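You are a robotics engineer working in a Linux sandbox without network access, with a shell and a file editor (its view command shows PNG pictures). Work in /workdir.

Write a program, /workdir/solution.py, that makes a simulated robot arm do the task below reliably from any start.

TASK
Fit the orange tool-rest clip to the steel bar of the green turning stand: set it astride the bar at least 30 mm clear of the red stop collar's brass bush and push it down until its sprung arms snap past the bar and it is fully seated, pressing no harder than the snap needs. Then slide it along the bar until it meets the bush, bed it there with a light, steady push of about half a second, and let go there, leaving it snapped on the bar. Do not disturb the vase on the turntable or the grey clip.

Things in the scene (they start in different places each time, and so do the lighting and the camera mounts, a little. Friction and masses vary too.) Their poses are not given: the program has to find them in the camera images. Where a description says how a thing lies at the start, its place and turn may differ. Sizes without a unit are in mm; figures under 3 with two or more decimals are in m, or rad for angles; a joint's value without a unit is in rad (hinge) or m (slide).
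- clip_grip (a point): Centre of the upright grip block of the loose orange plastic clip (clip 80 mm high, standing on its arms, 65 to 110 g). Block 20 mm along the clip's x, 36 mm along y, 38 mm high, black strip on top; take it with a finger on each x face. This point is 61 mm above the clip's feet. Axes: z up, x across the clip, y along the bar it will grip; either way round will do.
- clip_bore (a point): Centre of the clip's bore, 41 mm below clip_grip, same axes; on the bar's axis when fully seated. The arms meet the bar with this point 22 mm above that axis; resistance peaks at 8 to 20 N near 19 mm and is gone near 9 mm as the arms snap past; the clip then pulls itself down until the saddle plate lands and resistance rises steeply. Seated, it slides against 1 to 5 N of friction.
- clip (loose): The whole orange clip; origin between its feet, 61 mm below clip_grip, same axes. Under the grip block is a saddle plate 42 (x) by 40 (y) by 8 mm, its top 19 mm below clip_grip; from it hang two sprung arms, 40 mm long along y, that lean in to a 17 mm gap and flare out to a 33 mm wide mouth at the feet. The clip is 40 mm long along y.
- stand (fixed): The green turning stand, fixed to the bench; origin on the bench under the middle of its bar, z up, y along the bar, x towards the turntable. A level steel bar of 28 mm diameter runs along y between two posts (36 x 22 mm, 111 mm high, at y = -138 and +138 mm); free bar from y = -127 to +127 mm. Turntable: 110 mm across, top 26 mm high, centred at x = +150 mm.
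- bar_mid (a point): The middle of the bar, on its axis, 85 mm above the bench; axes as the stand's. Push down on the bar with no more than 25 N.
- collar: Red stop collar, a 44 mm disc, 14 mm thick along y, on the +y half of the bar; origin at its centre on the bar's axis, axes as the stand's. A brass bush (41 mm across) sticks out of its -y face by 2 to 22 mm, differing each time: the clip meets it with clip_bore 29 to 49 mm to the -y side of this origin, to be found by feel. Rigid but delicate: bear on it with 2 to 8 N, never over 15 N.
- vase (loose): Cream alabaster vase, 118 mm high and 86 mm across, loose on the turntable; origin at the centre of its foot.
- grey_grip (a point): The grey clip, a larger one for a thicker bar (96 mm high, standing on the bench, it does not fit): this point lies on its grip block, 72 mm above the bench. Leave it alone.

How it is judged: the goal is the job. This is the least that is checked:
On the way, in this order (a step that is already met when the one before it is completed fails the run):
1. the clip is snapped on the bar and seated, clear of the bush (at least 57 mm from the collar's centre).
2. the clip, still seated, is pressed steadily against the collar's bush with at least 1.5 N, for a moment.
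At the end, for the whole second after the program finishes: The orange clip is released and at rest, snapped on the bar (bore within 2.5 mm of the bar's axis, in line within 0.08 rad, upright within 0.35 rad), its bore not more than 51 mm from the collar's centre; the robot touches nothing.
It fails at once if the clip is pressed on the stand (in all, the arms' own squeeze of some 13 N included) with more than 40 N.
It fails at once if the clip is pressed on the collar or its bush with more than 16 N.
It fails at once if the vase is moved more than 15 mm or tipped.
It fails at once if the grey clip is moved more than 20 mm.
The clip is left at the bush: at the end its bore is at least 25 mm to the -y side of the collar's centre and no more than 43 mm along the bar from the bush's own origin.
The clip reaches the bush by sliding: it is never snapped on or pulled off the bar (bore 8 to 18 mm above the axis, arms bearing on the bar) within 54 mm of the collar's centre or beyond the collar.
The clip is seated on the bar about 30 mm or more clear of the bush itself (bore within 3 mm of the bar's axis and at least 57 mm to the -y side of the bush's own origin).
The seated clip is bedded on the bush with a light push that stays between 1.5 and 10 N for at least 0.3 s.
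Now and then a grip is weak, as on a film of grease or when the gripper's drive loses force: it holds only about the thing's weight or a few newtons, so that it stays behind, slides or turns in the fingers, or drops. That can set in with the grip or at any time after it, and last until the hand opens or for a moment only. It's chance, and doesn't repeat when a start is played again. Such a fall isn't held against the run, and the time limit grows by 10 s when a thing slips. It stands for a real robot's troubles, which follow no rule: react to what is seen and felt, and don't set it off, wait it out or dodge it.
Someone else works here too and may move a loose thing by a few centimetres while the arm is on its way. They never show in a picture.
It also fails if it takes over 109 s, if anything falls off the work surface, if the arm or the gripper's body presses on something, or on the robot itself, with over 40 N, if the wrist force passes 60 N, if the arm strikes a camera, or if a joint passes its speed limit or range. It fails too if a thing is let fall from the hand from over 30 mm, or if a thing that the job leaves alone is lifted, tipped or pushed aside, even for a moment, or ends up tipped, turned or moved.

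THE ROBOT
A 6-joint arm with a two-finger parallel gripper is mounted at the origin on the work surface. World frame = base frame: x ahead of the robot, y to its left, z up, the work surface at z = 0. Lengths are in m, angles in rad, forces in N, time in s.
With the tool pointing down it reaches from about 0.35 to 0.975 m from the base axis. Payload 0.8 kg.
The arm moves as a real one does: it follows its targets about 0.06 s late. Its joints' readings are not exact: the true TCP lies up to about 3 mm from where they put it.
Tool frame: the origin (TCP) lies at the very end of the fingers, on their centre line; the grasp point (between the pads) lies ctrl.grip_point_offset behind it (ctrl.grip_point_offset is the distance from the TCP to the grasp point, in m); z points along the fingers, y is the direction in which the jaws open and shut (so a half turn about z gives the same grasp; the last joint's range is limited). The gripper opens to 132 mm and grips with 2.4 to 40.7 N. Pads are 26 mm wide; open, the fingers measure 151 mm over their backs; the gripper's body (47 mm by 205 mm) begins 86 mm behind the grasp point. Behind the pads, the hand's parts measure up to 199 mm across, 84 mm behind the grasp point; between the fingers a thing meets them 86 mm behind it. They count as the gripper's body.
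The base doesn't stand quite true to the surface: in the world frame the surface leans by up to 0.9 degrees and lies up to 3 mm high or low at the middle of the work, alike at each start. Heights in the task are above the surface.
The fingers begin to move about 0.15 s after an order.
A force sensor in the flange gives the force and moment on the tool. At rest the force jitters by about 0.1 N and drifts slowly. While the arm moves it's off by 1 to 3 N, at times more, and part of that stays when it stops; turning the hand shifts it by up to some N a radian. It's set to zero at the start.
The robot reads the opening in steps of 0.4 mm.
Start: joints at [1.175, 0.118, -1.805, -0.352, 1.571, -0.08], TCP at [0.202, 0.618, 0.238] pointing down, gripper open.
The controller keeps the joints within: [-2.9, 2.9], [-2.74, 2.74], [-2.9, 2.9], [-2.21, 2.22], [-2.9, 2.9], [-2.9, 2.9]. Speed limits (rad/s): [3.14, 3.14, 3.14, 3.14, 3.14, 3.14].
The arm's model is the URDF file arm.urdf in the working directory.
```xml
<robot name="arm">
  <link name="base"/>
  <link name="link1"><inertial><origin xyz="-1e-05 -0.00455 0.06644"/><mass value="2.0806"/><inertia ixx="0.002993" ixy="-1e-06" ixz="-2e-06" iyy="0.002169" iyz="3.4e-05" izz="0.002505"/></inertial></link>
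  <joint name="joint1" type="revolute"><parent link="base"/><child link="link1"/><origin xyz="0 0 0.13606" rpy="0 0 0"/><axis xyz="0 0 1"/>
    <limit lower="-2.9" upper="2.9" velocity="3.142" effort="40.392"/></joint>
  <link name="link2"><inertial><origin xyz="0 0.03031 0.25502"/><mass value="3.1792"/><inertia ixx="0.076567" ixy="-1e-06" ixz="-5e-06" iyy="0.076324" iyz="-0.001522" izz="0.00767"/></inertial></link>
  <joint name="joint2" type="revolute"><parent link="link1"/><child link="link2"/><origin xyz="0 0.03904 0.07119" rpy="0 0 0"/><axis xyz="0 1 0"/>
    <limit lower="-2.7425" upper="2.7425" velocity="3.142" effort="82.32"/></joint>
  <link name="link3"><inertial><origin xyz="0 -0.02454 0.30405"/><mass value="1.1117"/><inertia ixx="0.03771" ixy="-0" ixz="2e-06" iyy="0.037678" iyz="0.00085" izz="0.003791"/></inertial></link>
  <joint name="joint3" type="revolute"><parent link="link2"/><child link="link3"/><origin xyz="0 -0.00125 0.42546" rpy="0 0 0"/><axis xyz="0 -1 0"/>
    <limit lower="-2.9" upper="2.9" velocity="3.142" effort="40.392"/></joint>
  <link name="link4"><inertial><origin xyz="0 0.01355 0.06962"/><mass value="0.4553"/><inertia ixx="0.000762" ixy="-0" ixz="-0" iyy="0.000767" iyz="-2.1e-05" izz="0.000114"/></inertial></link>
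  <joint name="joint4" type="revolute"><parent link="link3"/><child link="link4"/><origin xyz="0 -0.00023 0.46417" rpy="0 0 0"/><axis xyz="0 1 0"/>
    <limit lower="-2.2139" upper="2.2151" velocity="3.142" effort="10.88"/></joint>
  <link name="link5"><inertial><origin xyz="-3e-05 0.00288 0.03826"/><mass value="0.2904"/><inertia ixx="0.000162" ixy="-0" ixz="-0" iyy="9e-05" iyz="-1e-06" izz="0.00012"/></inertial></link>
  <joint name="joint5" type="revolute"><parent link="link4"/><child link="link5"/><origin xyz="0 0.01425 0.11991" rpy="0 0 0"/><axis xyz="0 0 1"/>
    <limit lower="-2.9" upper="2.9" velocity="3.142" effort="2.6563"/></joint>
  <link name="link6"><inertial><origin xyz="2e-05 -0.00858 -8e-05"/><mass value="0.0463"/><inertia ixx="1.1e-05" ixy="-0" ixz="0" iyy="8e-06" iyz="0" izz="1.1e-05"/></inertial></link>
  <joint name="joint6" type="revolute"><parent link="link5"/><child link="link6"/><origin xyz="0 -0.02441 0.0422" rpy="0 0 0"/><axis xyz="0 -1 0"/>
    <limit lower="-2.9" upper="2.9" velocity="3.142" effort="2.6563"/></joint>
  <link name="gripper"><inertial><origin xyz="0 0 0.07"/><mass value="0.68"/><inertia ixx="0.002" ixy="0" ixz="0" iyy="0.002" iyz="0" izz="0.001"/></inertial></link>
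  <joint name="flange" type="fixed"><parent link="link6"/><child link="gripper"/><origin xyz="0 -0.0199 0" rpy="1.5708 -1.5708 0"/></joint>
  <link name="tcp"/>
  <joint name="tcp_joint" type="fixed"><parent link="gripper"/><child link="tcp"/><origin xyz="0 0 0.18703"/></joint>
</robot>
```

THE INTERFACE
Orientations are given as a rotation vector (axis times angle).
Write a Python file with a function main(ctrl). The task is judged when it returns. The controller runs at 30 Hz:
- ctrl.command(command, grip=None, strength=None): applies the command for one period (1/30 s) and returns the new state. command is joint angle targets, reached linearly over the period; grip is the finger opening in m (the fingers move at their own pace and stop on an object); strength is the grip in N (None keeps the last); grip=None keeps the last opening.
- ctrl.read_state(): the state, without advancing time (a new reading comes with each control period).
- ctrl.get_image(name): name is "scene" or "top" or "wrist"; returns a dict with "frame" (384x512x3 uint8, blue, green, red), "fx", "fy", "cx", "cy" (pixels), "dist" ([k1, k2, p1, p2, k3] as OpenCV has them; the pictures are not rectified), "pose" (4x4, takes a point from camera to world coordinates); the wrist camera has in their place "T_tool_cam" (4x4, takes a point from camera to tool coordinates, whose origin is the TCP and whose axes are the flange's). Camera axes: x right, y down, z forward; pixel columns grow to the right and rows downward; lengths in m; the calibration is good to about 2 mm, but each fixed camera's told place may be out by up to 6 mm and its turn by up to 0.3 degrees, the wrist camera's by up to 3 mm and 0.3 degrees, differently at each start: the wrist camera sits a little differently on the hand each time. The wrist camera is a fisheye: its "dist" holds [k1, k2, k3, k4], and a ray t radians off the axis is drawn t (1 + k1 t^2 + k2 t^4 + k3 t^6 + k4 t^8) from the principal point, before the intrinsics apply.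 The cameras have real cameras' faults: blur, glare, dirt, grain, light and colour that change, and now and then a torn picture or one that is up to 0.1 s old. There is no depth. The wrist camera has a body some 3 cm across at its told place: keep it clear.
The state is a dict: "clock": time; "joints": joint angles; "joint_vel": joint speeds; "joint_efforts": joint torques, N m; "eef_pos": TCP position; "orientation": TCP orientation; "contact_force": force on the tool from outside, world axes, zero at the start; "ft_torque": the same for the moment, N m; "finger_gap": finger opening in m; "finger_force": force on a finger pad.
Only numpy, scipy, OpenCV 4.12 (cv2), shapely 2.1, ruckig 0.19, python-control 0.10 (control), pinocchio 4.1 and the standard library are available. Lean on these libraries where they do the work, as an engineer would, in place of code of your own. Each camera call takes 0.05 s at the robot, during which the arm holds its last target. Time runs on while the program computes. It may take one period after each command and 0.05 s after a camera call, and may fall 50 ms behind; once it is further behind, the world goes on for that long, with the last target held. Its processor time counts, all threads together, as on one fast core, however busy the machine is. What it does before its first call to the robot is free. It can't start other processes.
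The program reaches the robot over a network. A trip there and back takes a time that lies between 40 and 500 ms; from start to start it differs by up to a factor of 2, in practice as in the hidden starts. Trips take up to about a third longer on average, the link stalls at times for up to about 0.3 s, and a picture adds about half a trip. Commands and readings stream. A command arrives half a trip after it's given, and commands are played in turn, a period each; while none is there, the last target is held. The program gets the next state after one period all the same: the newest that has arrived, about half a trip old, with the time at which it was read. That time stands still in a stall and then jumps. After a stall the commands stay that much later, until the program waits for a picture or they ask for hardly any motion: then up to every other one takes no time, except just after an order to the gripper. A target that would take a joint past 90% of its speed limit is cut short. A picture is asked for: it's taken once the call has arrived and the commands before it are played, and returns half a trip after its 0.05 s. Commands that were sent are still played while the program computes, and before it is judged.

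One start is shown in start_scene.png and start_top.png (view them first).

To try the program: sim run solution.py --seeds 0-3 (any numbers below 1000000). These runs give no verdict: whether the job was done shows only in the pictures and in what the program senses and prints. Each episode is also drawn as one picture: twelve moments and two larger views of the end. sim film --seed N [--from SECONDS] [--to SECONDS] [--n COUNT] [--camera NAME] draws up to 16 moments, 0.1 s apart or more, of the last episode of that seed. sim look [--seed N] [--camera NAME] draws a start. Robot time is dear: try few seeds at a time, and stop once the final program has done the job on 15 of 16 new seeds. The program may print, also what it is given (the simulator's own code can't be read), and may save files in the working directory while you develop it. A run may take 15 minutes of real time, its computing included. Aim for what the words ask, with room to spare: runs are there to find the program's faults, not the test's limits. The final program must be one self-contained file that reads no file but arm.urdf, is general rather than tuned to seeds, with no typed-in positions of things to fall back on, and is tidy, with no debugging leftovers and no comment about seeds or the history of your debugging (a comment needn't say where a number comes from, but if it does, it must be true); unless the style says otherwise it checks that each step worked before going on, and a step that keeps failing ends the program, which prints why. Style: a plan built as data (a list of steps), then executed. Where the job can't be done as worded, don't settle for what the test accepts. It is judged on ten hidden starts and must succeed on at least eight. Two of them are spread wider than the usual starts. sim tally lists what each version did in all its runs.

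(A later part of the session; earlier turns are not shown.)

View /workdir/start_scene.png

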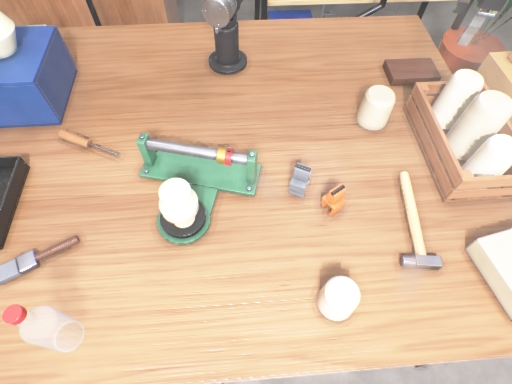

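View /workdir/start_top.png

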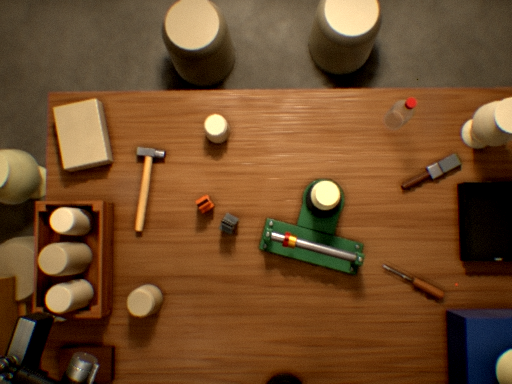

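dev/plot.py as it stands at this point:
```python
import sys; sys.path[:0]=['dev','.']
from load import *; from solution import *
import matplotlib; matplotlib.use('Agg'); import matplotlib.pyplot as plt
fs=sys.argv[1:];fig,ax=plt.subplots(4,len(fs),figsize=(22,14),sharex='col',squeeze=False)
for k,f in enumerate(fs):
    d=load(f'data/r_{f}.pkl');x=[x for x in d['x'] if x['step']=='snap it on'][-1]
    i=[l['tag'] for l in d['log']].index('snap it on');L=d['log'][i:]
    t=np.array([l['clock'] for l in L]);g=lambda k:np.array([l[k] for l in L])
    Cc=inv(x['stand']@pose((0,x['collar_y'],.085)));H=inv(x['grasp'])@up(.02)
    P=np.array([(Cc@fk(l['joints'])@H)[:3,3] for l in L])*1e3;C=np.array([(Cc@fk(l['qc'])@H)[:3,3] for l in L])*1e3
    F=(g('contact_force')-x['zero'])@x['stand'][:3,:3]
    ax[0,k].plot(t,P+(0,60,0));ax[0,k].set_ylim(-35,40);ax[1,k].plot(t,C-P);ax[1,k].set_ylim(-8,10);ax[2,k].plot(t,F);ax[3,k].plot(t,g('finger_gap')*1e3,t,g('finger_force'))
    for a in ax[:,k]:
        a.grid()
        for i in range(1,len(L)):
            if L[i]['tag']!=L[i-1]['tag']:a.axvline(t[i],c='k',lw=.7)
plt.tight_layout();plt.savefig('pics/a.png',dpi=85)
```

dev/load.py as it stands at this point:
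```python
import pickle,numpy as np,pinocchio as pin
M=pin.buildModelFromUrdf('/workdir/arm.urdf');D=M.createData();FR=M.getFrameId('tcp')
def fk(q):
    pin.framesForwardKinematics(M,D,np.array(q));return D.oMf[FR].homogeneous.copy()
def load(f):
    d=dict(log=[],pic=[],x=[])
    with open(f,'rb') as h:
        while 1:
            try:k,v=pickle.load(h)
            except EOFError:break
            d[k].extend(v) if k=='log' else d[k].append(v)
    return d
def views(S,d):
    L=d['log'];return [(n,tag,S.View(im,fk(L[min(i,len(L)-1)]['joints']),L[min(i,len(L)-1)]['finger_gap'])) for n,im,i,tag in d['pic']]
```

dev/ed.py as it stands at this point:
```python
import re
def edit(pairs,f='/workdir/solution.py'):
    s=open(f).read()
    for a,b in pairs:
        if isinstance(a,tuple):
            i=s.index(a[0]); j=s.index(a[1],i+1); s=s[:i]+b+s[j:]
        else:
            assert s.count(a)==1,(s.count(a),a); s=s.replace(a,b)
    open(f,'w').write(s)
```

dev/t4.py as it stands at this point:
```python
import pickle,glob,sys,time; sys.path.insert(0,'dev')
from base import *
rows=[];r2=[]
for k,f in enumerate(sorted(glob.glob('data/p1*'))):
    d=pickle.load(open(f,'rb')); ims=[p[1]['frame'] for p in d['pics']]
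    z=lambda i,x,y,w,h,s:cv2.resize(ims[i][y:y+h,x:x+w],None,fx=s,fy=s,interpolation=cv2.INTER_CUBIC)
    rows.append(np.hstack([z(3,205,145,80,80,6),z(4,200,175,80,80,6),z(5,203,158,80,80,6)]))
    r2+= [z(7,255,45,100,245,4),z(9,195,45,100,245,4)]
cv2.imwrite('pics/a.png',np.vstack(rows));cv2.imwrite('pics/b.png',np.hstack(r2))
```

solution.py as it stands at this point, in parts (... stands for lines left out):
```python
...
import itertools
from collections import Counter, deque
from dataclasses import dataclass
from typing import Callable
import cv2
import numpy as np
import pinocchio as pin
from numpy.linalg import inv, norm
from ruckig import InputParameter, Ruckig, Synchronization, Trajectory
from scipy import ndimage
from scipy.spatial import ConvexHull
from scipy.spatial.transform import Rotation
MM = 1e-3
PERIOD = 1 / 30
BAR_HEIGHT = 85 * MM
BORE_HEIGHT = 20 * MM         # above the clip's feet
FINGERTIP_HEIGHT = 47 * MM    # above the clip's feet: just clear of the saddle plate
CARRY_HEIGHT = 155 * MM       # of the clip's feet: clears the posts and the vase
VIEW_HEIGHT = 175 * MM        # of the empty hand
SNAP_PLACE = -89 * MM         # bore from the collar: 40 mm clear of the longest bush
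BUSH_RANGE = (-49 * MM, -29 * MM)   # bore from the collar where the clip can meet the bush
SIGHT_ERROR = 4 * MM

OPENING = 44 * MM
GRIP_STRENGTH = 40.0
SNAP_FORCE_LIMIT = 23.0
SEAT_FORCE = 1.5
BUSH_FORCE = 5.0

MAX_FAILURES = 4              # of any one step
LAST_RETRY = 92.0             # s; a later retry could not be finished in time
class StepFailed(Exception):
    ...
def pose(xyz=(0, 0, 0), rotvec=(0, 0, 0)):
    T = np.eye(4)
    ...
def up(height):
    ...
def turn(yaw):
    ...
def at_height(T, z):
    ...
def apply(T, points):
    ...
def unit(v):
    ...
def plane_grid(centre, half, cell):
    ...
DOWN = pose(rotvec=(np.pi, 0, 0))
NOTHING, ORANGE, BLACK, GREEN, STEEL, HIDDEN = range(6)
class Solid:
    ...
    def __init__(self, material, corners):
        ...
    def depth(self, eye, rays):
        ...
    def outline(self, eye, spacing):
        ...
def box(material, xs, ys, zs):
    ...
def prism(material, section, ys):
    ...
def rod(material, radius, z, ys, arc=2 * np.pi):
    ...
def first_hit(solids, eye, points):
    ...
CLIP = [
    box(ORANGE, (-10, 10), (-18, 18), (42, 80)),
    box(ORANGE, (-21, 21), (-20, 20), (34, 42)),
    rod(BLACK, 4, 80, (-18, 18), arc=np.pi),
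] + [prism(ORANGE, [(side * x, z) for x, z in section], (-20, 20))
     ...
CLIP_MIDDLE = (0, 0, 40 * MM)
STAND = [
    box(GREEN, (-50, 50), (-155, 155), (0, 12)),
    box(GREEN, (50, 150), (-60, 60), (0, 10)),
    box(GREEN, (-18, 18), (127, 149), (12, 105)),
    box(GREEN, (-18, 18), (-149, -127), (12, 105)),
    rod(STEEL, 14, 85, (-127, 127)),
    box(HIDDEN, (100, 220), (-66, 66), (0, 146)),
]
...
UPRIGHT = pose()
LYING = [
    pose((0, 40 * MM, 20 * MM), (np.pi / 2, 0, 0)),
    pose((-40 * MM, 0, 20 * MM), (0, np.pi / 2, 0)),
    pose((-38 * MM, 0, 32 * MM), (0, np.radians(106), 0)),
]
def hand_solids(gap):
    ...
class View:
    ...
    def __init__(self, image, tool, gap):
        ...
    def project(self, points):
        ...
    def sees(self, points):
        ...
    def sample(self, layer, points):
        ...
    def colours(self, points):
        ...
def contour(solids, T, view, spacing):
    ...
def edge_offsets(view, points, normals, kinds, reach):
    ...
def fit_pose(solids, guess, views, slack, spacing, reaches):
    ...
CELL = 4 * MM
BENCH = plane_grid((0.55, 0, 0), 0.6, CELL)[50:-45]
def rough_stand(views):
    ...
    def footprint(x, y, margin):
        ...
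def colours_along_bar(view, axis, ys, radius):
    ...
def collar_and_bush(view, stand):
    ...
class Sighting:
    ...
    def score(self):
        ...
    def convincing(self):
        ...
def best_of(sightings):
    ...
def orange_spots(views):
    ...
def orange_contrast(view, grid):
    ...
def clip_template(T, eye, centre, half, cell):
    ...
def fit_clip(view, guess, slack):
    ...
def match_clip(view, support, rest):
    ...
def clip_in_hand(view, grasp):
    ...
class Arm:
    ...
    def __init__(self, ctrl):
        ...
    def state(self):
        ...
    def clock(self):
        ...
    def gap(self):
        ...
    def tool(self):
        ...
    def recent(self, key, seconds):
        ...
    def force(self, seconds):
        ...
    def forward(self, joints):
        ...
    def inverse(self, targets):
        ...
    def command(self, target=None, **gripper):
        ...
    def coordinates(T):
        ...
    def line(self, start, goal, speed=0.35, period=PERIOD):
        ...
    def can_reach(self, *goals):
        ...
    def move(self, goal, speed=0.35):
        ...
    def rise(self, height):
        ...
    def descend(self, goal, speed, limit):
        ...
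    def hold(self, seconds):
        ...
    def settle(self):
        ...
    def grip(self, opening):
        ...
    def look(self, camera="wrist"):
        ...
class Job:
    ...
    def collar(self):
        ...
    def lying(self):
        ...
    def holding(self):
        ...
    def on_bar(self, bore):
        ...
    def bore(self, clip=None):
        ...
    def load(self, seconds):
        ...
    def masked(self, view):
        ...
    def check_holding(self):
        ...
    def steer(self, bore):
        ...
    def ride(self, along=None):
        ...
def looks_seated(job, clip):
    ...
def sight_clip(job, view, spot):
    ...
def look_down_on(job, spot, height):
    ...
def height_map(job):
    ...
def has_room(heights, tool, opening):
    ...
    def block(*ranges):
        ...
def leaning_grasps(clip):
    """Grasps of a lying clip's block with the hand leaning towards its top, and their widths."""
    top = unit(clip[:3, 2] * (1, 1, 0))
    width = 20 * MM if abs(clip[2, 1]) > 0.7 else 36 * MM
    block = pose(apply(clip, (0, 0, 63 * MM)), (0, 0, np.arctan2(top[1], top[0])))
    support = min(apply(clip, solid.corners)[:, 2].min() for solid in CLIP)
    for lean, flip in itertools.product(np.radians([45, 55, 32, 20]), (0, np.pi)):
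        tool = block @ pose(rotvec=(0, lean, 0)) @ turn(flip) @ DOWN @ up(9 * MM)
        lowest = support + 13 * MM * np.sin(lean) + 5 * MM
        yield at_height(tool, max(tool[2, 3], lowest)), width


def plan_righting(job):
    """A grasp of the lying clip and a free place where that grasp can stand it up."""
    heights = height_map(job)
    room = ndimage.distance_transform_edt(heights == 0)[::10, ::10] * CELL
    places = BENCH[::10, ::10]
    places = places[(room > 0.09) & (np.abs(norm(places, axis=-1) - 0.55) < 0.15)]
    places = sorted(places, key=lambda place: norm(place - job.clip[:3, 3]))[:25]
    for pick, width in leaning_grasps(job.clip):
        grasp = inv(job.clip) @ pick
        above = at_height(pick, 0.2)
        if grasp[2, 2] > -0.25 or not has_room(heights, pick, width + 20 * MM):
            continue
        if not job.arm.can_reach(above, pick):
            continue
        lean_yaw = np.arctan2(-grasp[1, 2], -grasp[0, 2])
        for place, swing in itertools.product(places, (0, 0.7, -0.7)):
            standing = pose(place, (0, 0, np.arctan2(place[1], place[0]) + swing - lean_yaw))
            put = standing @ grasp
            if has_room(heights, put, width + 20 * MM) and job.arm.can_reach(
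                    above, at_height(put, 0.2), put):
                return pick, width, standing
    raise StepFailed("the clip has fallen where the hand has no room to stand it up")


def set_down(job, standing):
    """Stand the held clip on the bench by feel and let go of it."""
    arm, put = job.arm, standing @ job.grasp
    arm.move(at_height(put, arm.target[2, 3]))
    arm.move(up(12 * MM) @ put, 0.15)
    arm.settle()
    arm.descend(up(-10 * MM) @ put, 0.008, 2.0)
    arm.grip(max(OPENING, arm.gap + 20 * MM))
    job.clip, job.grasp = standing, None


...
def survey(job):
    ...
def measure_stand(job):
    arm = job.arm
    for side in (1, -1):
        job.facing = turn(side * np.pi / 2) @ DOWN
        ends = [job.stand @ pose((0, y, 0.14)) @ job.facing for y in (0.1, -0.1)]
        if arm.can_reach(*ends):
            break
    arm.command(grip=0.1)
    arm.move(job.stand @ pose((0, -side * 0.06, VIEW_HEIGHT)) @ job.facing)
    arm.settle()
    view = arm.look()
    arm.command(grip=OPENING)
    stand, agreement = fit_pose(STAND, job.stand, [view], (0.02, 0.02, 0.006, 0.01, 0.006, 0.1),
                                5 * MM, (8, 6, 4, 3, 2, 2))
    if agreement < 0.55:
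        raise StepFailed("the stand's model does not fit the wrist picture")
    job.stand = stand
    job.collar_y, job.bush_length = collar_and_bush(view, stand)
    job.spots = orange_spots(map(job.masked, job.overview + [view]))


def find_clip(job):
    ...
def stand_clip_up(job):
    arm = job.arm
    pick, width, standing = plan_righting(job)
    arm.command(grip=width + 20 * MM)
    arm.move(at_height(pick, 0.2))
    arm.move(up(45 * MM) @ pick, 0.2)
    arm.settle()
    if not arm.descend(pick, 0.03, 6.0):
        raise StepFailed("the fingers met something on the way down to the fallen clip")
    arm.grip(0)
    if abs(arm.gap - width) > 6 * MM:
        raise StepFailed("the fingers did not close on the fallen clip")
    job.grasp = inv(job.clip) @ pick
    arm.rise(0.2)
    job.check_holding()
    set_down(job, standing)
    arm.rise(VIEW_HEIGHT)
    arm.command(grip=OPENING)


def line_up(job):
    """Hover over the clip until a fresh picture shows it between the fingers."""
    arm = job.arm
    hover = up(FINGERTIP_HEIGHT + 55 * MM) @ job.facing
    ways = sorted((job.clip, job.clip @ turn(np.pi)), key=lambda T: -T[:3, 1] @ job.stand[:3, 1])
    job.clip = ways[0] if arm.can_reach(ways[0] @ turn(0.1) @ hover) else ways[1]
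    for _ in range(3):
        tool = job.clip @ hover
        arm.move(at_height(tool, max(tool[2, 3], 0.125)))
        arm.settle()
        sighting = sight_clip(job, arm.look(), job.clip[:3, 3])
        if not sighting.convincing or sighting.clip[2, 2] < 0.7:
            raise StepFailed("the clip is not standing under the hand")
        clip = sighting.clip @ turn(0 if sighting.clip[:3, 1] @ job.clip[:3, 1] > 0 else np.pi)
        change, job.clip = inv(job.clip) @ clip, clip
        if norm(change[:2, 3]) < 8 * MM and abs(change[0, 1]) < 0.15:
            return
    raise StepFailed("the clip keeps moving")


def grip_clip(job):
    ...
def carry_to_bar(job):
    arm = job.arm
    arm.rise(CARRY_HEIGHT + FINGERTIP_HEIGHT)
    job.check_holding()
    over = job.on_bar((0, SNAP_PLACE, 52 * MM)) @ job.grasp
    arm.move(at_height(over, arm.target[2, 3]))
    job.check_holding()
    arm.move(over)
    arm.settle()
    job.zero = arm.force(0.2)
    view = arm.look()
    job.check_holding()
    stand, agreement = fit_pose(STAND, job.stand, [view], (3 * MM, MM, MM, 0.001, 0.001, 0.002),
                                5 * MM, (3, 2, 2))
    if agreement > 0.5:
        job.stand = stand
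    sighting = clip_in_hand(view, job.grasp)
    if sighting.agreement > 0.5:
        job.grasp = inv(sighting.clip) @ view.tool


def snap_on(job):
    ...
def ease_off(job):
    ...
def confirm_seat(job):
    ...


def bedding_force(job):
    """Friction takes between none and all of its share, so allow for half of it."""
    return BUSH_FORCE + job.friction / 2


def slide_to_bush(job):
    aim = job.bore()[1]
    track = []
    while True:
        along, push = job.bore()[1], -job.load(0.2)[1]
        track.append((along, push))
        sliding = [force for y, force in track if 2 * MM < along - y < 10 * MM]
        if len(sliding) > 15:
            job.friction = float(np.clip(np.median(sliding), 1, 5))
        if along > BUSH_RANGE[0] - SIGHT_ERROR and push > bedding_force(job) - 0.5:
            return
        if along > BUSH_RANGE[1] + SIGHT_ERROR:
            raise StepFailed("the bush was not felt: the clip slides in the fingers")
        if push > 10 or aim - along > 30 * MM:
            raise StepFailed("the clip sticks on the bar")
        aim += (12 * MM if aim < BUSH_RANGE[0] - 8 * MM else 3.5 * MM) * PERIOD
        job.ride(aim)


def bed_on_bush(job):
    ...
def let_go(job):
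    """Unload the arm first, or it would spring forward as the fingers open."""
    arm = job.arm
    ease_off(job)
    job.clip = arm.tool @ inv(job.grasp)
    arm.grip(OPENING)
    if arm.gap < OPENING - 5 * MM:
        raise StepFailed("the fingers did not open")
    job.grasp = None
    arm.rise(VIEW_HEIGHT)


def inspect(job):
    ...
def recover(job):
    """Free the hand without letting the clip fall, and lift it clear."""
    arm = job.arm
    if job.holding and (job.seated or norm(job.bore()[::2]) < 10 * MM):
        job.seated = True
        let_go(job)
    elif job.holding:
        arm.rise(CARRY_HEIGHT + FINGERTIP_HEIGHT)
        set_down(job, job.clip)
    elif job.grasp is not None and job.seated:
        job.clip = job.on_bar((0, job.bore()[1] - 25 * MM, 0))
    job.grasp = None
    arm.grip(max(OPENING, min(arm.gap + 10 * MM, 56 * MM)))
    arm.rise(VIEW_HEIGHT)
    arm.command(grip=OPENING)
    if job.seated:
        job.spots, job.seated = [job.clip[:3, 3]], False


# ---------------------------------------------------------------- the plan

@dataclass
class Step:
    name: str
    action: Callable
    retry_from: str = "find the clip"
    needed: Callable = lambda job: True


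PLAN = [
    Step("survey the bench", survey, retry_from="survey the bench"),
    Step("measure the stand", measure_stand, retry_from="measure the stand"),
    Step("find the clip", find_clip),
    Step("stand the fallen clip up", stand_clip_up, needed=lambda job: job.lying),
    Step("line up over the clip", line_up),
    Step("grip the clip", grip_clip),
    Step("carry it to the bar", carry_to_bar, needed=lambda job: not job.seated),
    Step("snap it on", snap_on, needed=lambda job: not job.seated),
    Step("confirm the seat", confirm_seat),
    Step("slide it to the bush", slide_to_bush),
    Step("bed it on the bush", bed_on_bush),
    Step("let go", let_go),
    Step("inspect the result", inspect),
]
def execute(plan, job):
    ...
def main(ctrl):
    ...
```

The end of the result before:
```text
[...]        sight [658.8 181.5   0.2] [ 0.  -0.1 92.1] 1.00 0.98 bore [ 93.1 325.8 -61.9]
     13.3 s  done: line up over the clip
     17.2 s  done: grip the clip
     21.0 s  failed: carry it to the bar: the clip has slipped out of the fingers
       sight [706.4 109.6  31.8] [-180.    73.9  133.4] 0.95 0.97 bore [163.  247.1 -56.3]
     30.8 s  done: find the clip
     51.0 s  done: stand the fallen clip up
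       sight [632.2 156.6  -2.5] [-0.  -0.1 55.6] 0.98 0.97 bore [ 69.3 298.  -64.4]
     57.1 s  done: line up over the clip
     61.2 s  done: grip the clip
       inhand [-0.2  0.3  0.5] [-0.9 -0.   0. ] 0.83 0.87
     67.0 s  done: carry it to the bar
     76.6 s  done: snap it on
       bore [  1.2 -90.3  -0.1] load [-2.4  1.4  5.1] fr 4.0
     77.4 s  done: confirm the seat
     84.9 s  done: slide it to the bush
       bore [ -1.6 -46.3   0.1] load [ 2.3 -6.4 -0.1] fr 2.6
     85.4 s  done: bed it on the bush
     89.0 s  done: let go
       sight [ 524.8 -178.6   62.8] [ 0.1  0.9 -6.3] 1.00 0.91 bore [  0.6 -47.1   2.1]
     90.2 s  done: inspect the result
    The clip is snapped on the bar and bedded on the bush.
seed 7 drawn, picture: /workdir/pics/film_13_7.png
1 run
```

```bash
cd /workdir; sim film --seed 7 --from 18 --to 58 --n 16; python3 dev/plot.py 942826 547706; python3 - <<'E'
import sys; sys.path[:0]=['dev','.']
from load import *; from solution import *
np.set_printoptions(precision=2,suppress=True,linewidth=200)
d=load('data/r_547706.pkl')
for l in d['log'][::20]:
    if 18<l['clock']<58: print(round(l['clock'],1),np.array(Arm.coordinates(fk(l['joints'])))*[1e3,1e3,1e3,1,1,1],l['contact_force'],round(l['finger_gap']*1e3,1),l['tag'][:12])
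E
```

View /workdir/pics/a.png

```text
picture: /workdir/pics/part_0_7.png
18.0 [653.5  180.2   49.51   0.03   0.02  -0.  ] [-0.45 -4.47 -1.71] 20.0 carry it to 
18.7 [654.38 180.45 164.01   0.04   0.01  -0.  ] [-1.24 -3.68 -2.27] 20.0 carry it to 
19.3 [657.98 181.35 200.75   0.04   0.     0.  ] [-0.26 -4.17 -1.83] 20.0 carry it to 
20.0 [635.23 104.97 208.72   0.32  -0.01  -0.  ] [-0.04 -3.01 -0.21] 23.9 carry it to 
20.7 [ 556.71 -125.7   209.54    1.13   -0.     -0.02] [-0.17 -1.16 -0.35] 0.4 carry it to 
21.4 [ 520.63 -225.36  209.61    1.46    0.01   -0.02] [-0.74  0.63 -0.39] 0.4 recover
22.0 [ 519.63 -220.62  202.19    1.46   -0.     -0.01] [-0.45  0.28 -0.35] 43.9 find the cli
22.7 [ 517.53 -213.74  199.58    1.43    0.     -0.  ] [-0.25 -0.81 -1.04] 43.9 find the cli
23.4 [496.64 -55.96 221.6    0.92  -0.01   0.  ] [-0.19 -1.7  -1.12] 43.9 find the cli
24.6 [464.92 130.56 249.18   0.27   0.     0.  ] [-0.7  -3.84 -0.64] 43.9 find the cli
26.6 [466.13 128.53 250.1    0.27  -0.     0.  ] [-0.1  -3.9   0.45] 43.9 find the cli
27.3 [556.68 100.21 218.54   0.72   0.     0.  ] [ 1.02 -2.1  -0.96] 43.9 find the cli
27.9 [700.11  69.46 184.13   1.4   -0.     0.  ] [-0.06 -1.13 -1.41] 43.9 find the cli
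28.6 [713.93  58.32 174.9    1.46   0.     0.  ] [-0.55  1.25 -1.12] 43.9 find the cli
29.3 [713.14  67.21 174.84   1.47  -0.     0.  ] [-0.36  0.16 -0.55] 43.9 find the cli
29.9 [713.16  67.42 174.9    1.47  -0.     0.  ] [-0.68  0.4  -0.31] 43.9 find the cli
31.6 [713.17  67.44 174.91   1.47  -0.     0.  ] [-0.55  0.41 -0.72] 43.9 stand the fa
32.3 [714.27  61.21 177.09   1.37   0.03  -0.  ] [-0.54  0.93 -0.64] 55.8 stand the fa
33.0 [724.92  66.29 186.04   0.57   0.3   -0.  ] [ 0.86 -1.4  -1.9 ] 55.8 stand the fa
33.6 [735.94  70.27 194.21  -0.18   0.56  -0.  ] [ 0.3  -4.93 -2.07] 55.8 stand the fa
34.3 [745.58  64.45 196.07  -0.81   0.77  -0.01] [-2.15 -6.16 -3.22] 55.8 stand the fa
35.0 [743.72  73.47 186.44  -0.8    0.78   0.01] [-2.91 -6.   -1.87] 55.8 stand the fa
35.6 [743.01  72.7   71.6   -0.81   0.79   0.  ] [-2.57 -5.41 -2.33] 55.8 stand the fa
36.3 [744.05  70.09  59.61  -0.81   0.78   0.  ] [-2.12 -6.15 -2.61] 55.8 stand the fa
37.0 [743.52  70.02  48.31  -0.81   0.79  -0.  ] [-2.44 -5.73 -2.45] 55.8 stand the fa
37.6 [743.56  69.92  31.96  -0.81   0.79  -0.  ] [-1.9  -6.57 -2.85] 55.8 stand the fa
38.3 [743.3   69.95  13.86  -0.81   0.79  -0.  ] [-2.22 -5.83 -2.52] 55.8 stand the fa
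39.0 [743.49  69.94  13.9   -0.81   0.79  -0.  ] [-2.17 -6.02 -2.71] 55.8 stand the fa
39.6 [743.55  69.98  13.96  -0.81   0.79  -0.  ] [-2.56 -6.17 -2.52] 35.8 stand the fa
40.3 [736.88  70.16  26.55  -0.83   0.8   -0.02] [-3.63 -6.36 -4.68] 35.8 stand the fa
41.0 [742.73  70.05 173.59  -0.81   0.79  -0.  ] [-1.57 -6.09 -3.85] 35.8 stand the fa
41.6 [745.79  69.85 202.84  -0.82   0.77   0.01] [-2.68 -5.9  -4.19] 35.8 stand the fa
42.2 [728.67  77.82 205.86  -1.04   0.49   0.01] [-3.09 -6.85 -2.24] 35.8 stand the fa
43.0 [695.85 107.74 203.75  -1.41   0.01   0.  ] [-5.04 -4.47 -1.07] 35.8 stand the fa
43.6 [656.17 138.18 201.16  -1.8   -0.51  -0.01] [-4.33 -2.66 -1.88] 35.8 stand the fa
44.3 [627.91 159.6  202.02  -2.17  -1.    -0.01] [-3.63 -0.64 -0.58] 35.8 stand the fa
45.0 [632.35 159.92 193.36  -2.21  -1.06   0.02] [-4.97  0.16  0.17] 35.8 stand the fa
45.6 [628.74 158.52  95.78  -2.19  -1.07  -0.  ] [-4.34 -0.37 -0.13] 35.8 stand the fa
46.3 [629.23 158.51  69.29  -2.19  -1.07   0.  ] [-4.32 -0.05 -0.64] 35.8 stand the fa
47.0 [628.85 158.36  66.25  -2.19  -1.07   0.  ] [-4.55  0.29 -0.73] 35.8 stand the fa
47.6 [628.92 158.42  61.54  -2.19  -1.07   0.  ] [-4.13  0.33 -0.63] 35.8 stand the fa
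48.3 [628.93 158.39  56.2   -2.19  -1.07  -0.  ] [-4.61  0.37 -0.41] 35.8 stand the fa
49.0 [629.4  158.31  53.57  -2.18  -1.07  -0.01] [-5.75  0.2   7.05] 35.8 stand the fa
49.6 [628.63 157.07  50.87  -2.2   -1.07   0.  ] [-4.2   0.06  0.31] 55.4 stand the fa
50.3 [625.09 156.86  58.46  -2.18  -1.07  -0.01] [-4.    0.26 -0.  ] 55.8 stand the fa
51.0 [628.56 158.76 158.67  -2.19  -1.07  -0.  ] [-5.    0.11 -0.82] 55.8 stand the fa
51.7 [632.92 157.79 178.29  -2.18  -1.05   0.01] [-4.    0.41  0.62] 44.3 line up over
52.2 [630.8  157.82 173.21  -1.77  -0.96   0.01] [-5.72 -0.72 -0.63] 43.9 line up over
53.0 [629.46 166.22 163.15  -0.78  -0.74   0.  ] [-4.03 -3.55  0.49] 43.9 line up over
53.6 [630.86 163.67 157.41  -0.04  -0.59  -0.01] [-3.13 -5.37  1.58] 43.9 line up over
54.3 [627.06 152.99 139.55   0.9   -0.35  -0.01] [-0.8  -2.06 -0.23] 43.9 line up over
54.9 [628.17 150.49 137.39   1.7   -0.17  -0.  ] [-1.52 -0.14 -0.38] 43.9 line up over
55.6 [632.07 156.62 134.95   2.47   0.     0.  ] [-3.69  1.79 -0.66] 43.9 line up over
56.3 [630.02 159.95 125.37   2.52  -0.    -0.  ] [-4.14  0.8  -0.45] 43.9 line up over
57.5 [629.99 160.17 124.94   2.52  -0.    -0.  ] [-3.51  1.34 -0.37] 43.9 grip the cli
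```

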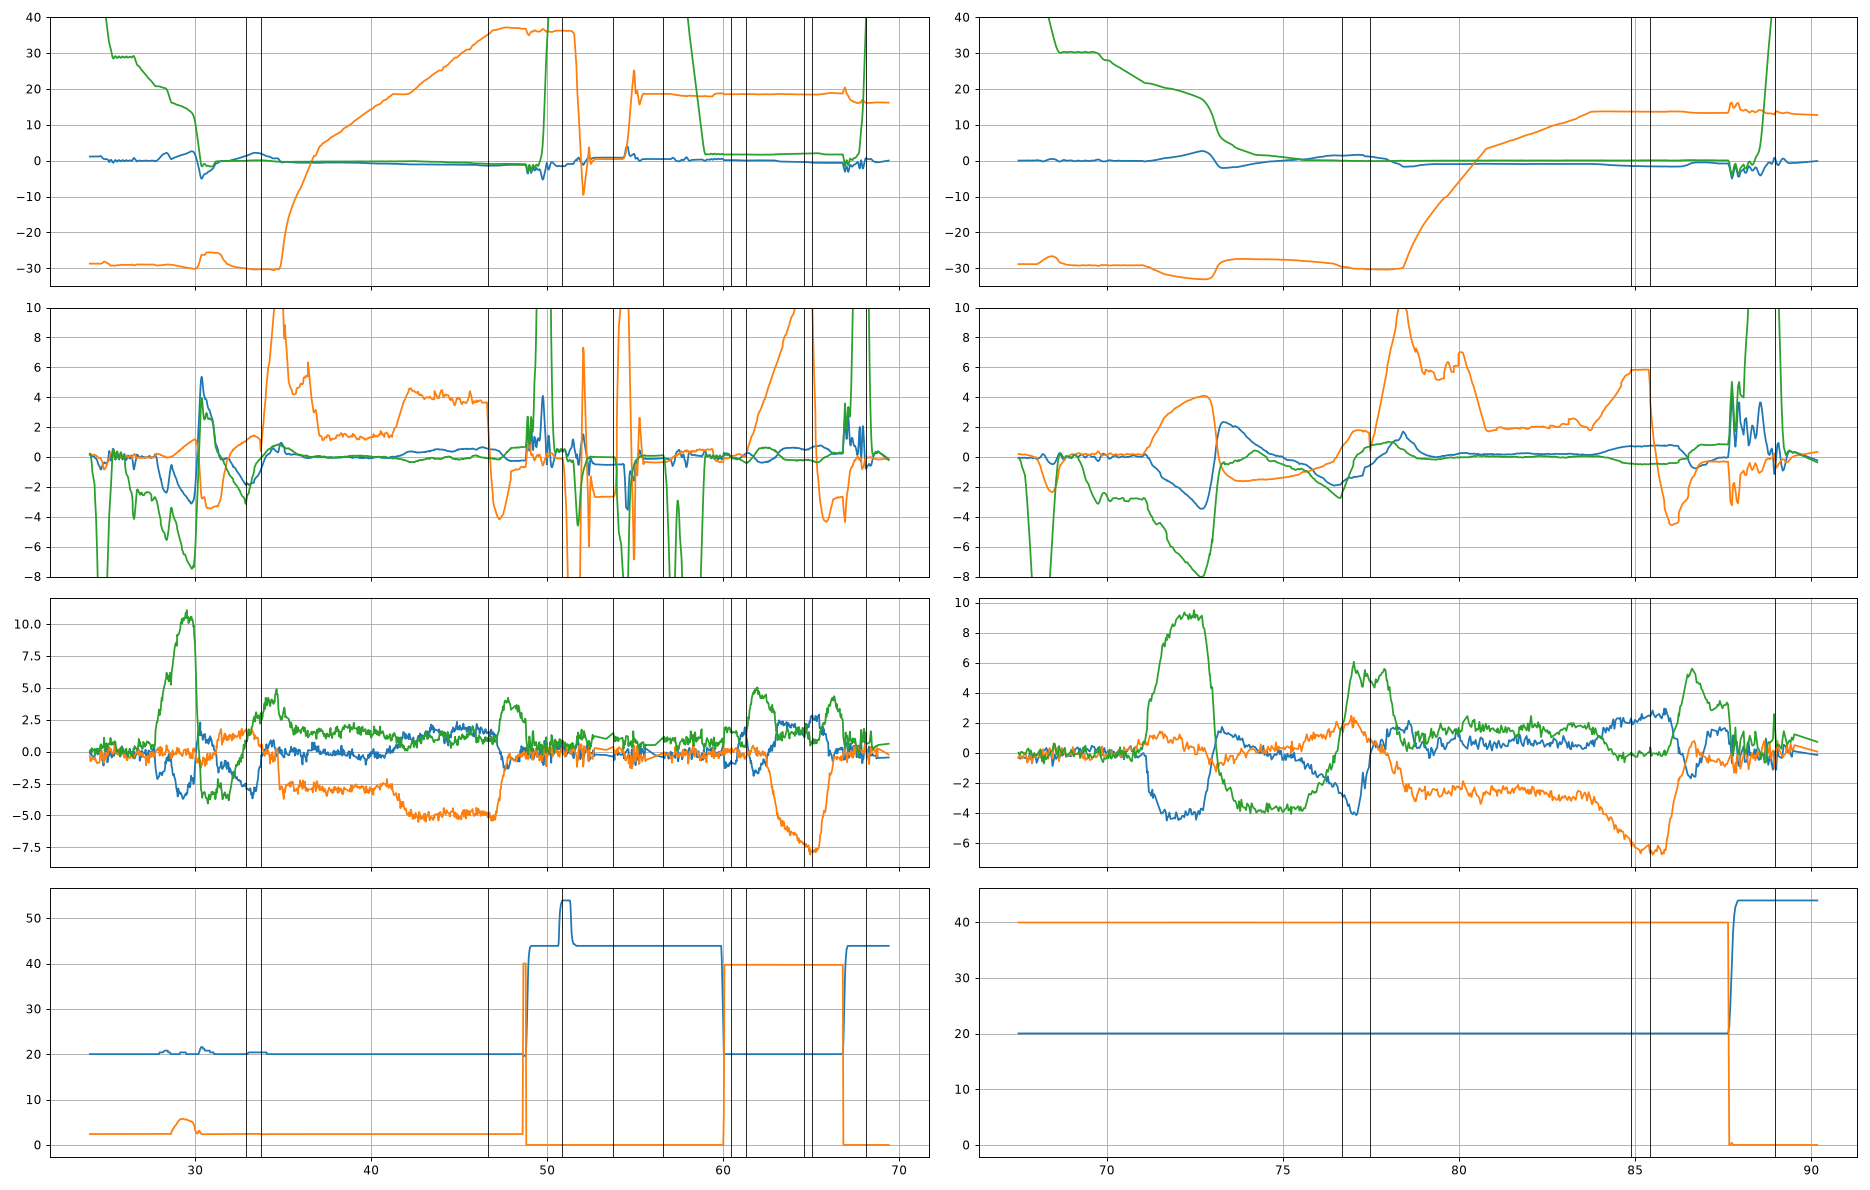

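```bash
cd /workdir; cat > dev/e4.py <<'E'
from ed import edit
edit([
(('def slide_to_bush','        if along > BUSH_RANGE[0] - SIGHT_ERROR and push'),'''def slide_to_bush(job):
    """Slide, measuring friction where no bush can be, until the push rises well above it."""
    start = aim = job.bore()[1]
    sliding = deque(maxlen=45)
    while True:
        along, push = job.bore()[1], -job.load(0.2)[1]
        if start + 5 * MM < along < BUSH_RANGE[0] - 2 * MM:
            sliding.append(push)
            job.friction = float(np.clip(np.median(sliding), 1, 5))
'''),
("np.radians([45, 55, 32, 20])","np.radians([45, 55, 32, 20, 8])"),
("grasp[2, 2] > -0.25 or","grasp[2, 2] > 0 or"),
("OPENING = 44 * MM\n","OPENING = 44 * MM             # narrow, as other things may stand close to the clip\nRELEASE_OPENING = 58 * MM\n"),
('''    arm.grip(OPENING)
    if arm.gap < OPENING - 5 * MM:''','''    arm.grip(RELEASE_OPENING)
    if arm.gap < OPENING:'''),
("    arm.grip(max(OPENING, arm.gap + 20 * MM))\n","    arm.grip(RELEASE_OPENING)\n"),
('''    arm.grip(max(OPENING, min(arm.gap + 10 * MM, 56 * MM)))
    arm.rise(VIEW_HEIGHT)
    arm.command(grip=OPENING)
''','''    arm.grip(OPENING if arm.gap < 25 * MM else RELEASE_OPENING)
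    arm.rise(VIEW_HEIGHT)
'''),
('''    set_down(job, standing)
    arm.rise(VIEW_HEIGHT)
    arm.command(grip=OPENING)
''','''    set_down(job, standing)
    arm.rise(VIEW_HEIGHT)
'''),
('''    view = arm.look()
    arm.command(grip=OPENING)
''','''    view = arm.look()
'''),
('''    hover = up(FINGERTIP_HEIGHT + 55 * MM) @ job.facing
''','''    arm.command(grip=OPENING)
    hover = up(FINGERTIP_HEIGHT + 55 * MM) @ job.facing
'''),
])
E
python3 dev/e4.py; cat > dev/t10.py <<'E'
import sys,time; sys.path[:0]=['dev','.']
from load import *; import solution as S; from solution import *
from scipy.optimize import least_squares
np.set_printoptions(precision=3,suppress=True)
V=[v for _,_,v in views(S,load('data/r_740875.pkl'))][:2]
cv2.imwrite('pics/b.png',np.hstack([cv2.resize(v.bgr,None,fx=2,fy=2) for v in V]))
for n,a,b in(('blank1',(147,313),(363,83)),('blank2',(219,122),(331,295))):
    r=least_squares(lambda p:np.r_[V[0].project(p[None])[0]-a,V[1].project(p[None])[0]-b],(.5,.2,.1));print(n,r.x,r.cost)
d=load('data/r_547706.pkl');VV=views(S,d);x=[x for x in d['x'] if x['step']=='find the clip'][1]
st=[l for l in d['log'] if l['tag']=='stand the fallen clip up'][0]
class C:
    def read_state(s):return st
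job=Job(Arm(C()),[v for n,t,v in VV if n!='wrist'][2:],**{k:v for k,v in x.items() if k not in('step','t')})
H=height_map(job);im=cv2.cvtColor(cv2.resize((H*1500).astype(np.uint8),None,fx=4,fy=4,interpolation=0),cv2.COLOR_GRAY2BGR)
S.height_map=lambda j:H
rng=np.random.default_rng(0);ok=[];ts=[]
for k in range(200):
    p=np.array([rng.uniform(-.12,.1),rng.uniform(-.1,.3),0]);p[2]=.012*(abs(p[0])<.05 and p[1]<.155 or p[0]>0 and abs(p[1])<.06)
    job.clip=job.stand@pose(p,(0,0,rng.uniform(0,6.28)))@LYING[rng.choice([0,2])];t=time.process_time()
    try: plan_righting(job);ok.append(1)
    except StepFailed: ok.append(0)
    ts.append(time.process_time()-t);c=(apply(job.stand,p)-BENCH[0,0])/CELL*4
    cv2.circle(im,(int(c[1]),int(c[0])),4,(0,255,0) if ok[-1] else (0,0,255),-1)
print(np.mean(ok),np.percentile(ts,[50,90,100]));cv2.imwrite('pics/a.png',im)
E
OMP_NUM_THREADS=1 python3 dev/t10.py
```

View /workdir/pics/a.png

View /workdir/pics/b.png

```text
blank1 [0.271 0.359 0.114] 0.007051341288138748
blank2 [0.826 0.165 0.066] 0.6764788830443792
0.275 [0.007 0.102 0.433]
[ WARN:0@0.701] global loadsave.cpp:1063 imwrite_ Unsupported depth image for selected encoder is fallbacked to CV_8U.
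```

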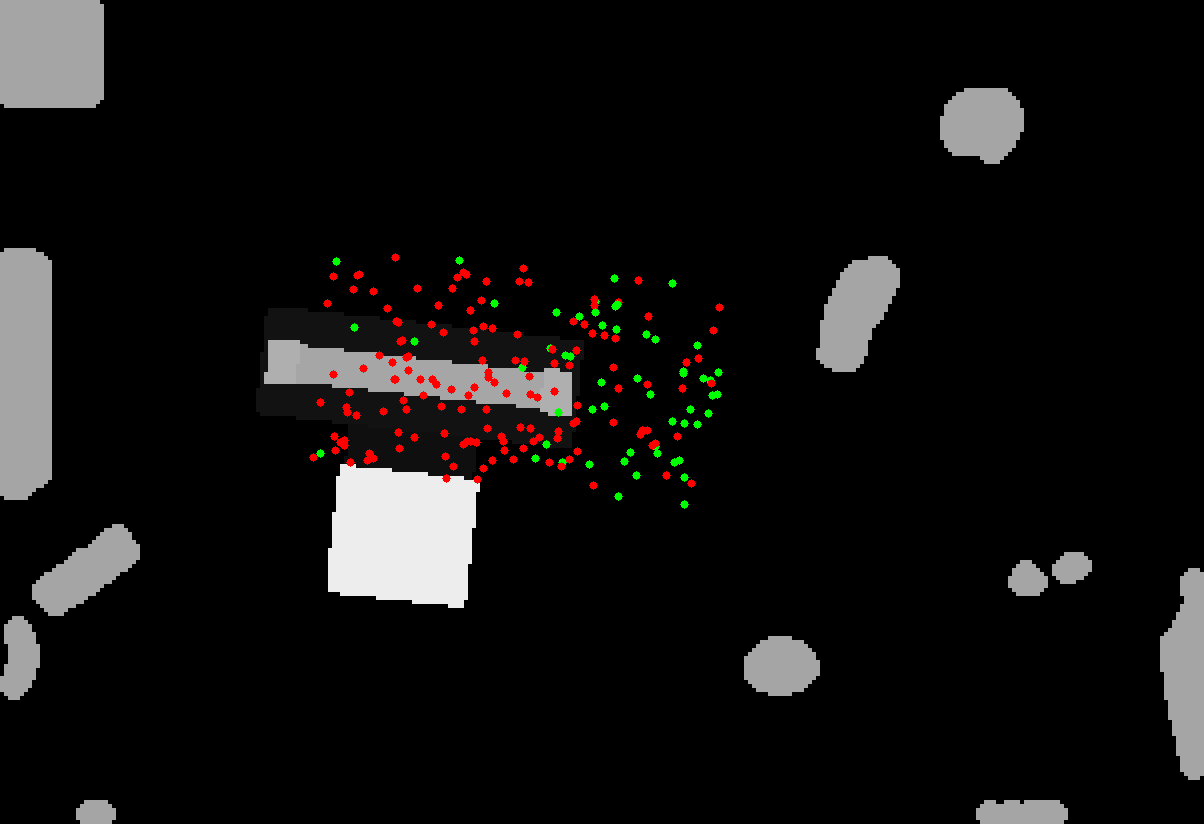

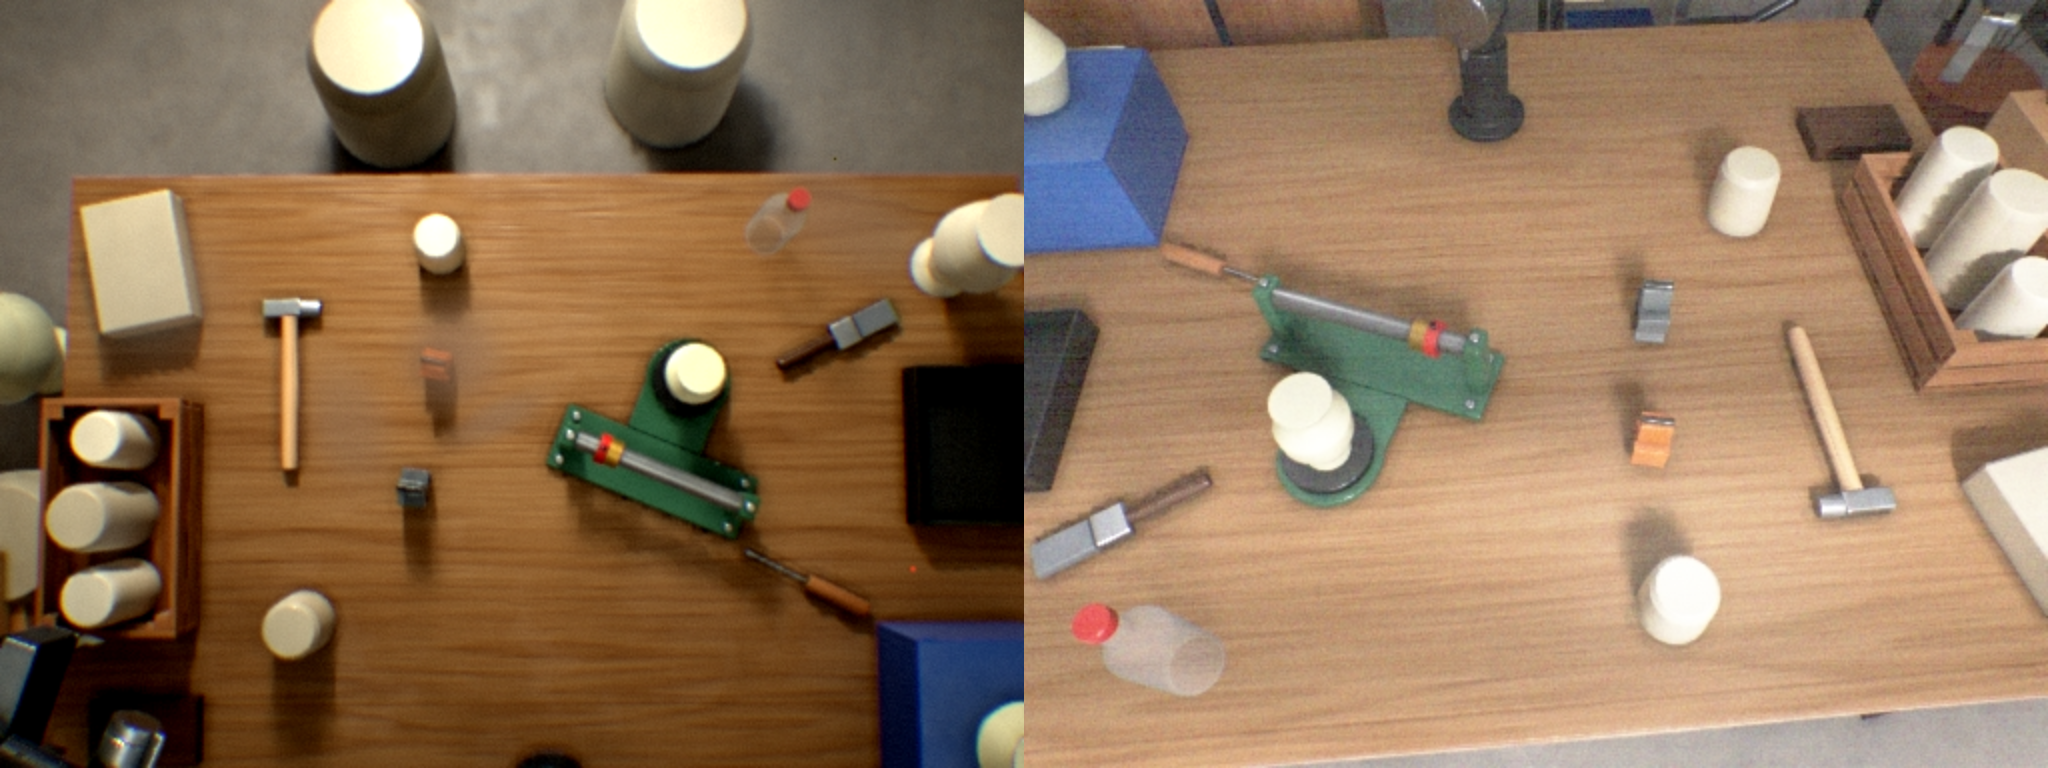

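```bash
cd /workdir; cat > dev/t11.py <<'E'
exec(open('dev/t10.py').read().split('rng=')[0])
for r in (0,2):
  for yaw in np.arange(0,6.28,.8):
    job.clip=pose((.55,.12,0),(0,0,yaw))@LYING[r]; o=[]
    for pick,w in leaning_grasps(job.clip):
        g=inv(job.clip)@pick;o.append('%d%d%d'%(g[2,2]<=0,has_room(H,pick,w+.02),job.arm.can_reach(at_height(pick,.2),pick)))
    try: plan_righting(job);k=1
    except StepFailed:k=0
    print(r,round(yaw,1),o,k)
E
OMP_NUM_THREADS=1 python3 dev/t11.py 2>/dev/null
```

```text
blank1 [0.271 0.359 0.114] 0.007051341288138748
blank2 [0.826 0.165 0.066] 0.6764788830443792
0 0.0 ['101', '101', '101', '101', '101', '111', '101', '111', '111', '111'] 1
0 0.8 ['101', '101', '101', '101', '101', '101', '111', '111', '111', '111'] 1
0 1.6 ['111', '110', '101', '100', '111', '110', '111', '110', '111', '110'] 1
0 2.4 ['111', '111', '111', '111', '101', '101', '101', '101', '101', '101'] 1
0 3.2 ['101', '101', '101', '101', '101', '101', '111', '111', '111', '111'] 1
0 4.0 ['101', '101', '101', '101', '101', '101', '101', '111', '111', '111'] 1
0 4.8 ['110', '110', '110', '110', '100', '101', '100', '101', '100', '101'] 0
0 5.6 ['101', '101', '101', '101', '101', '101', '111', '111', '111', '111'] 1
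2 0.0 ['111', '110', '101', '100', '111', '110', '111', '110', '011', '010'] 1
2 0.8 ['111', '111', '111', '111', '101', '101', '101', '101', '001', '001'] 1
2 1.6 ['101', '101', '101', '101', '101', '101', '111', '111', '011', '011'] 0
2 2.4 ['101', '101', '101', '101', '101', '101', '101', '111', '011', '011'] 0
2 3.2 ['100', '100', '110', '110', '100', '101', '100', '101', '000', '001'] 0
2 4.0 ['101', '101', '100', '100', '101', '101', '111', '111', '011', '011'] 0
2 4.8 ['101', '101', '101', '101', '101', '111', '101', '111', '011', '011'] 1
2 5.6 ['111', '111', '111', '111', '111', '111', '111', '111', '011', '011'] 1
```

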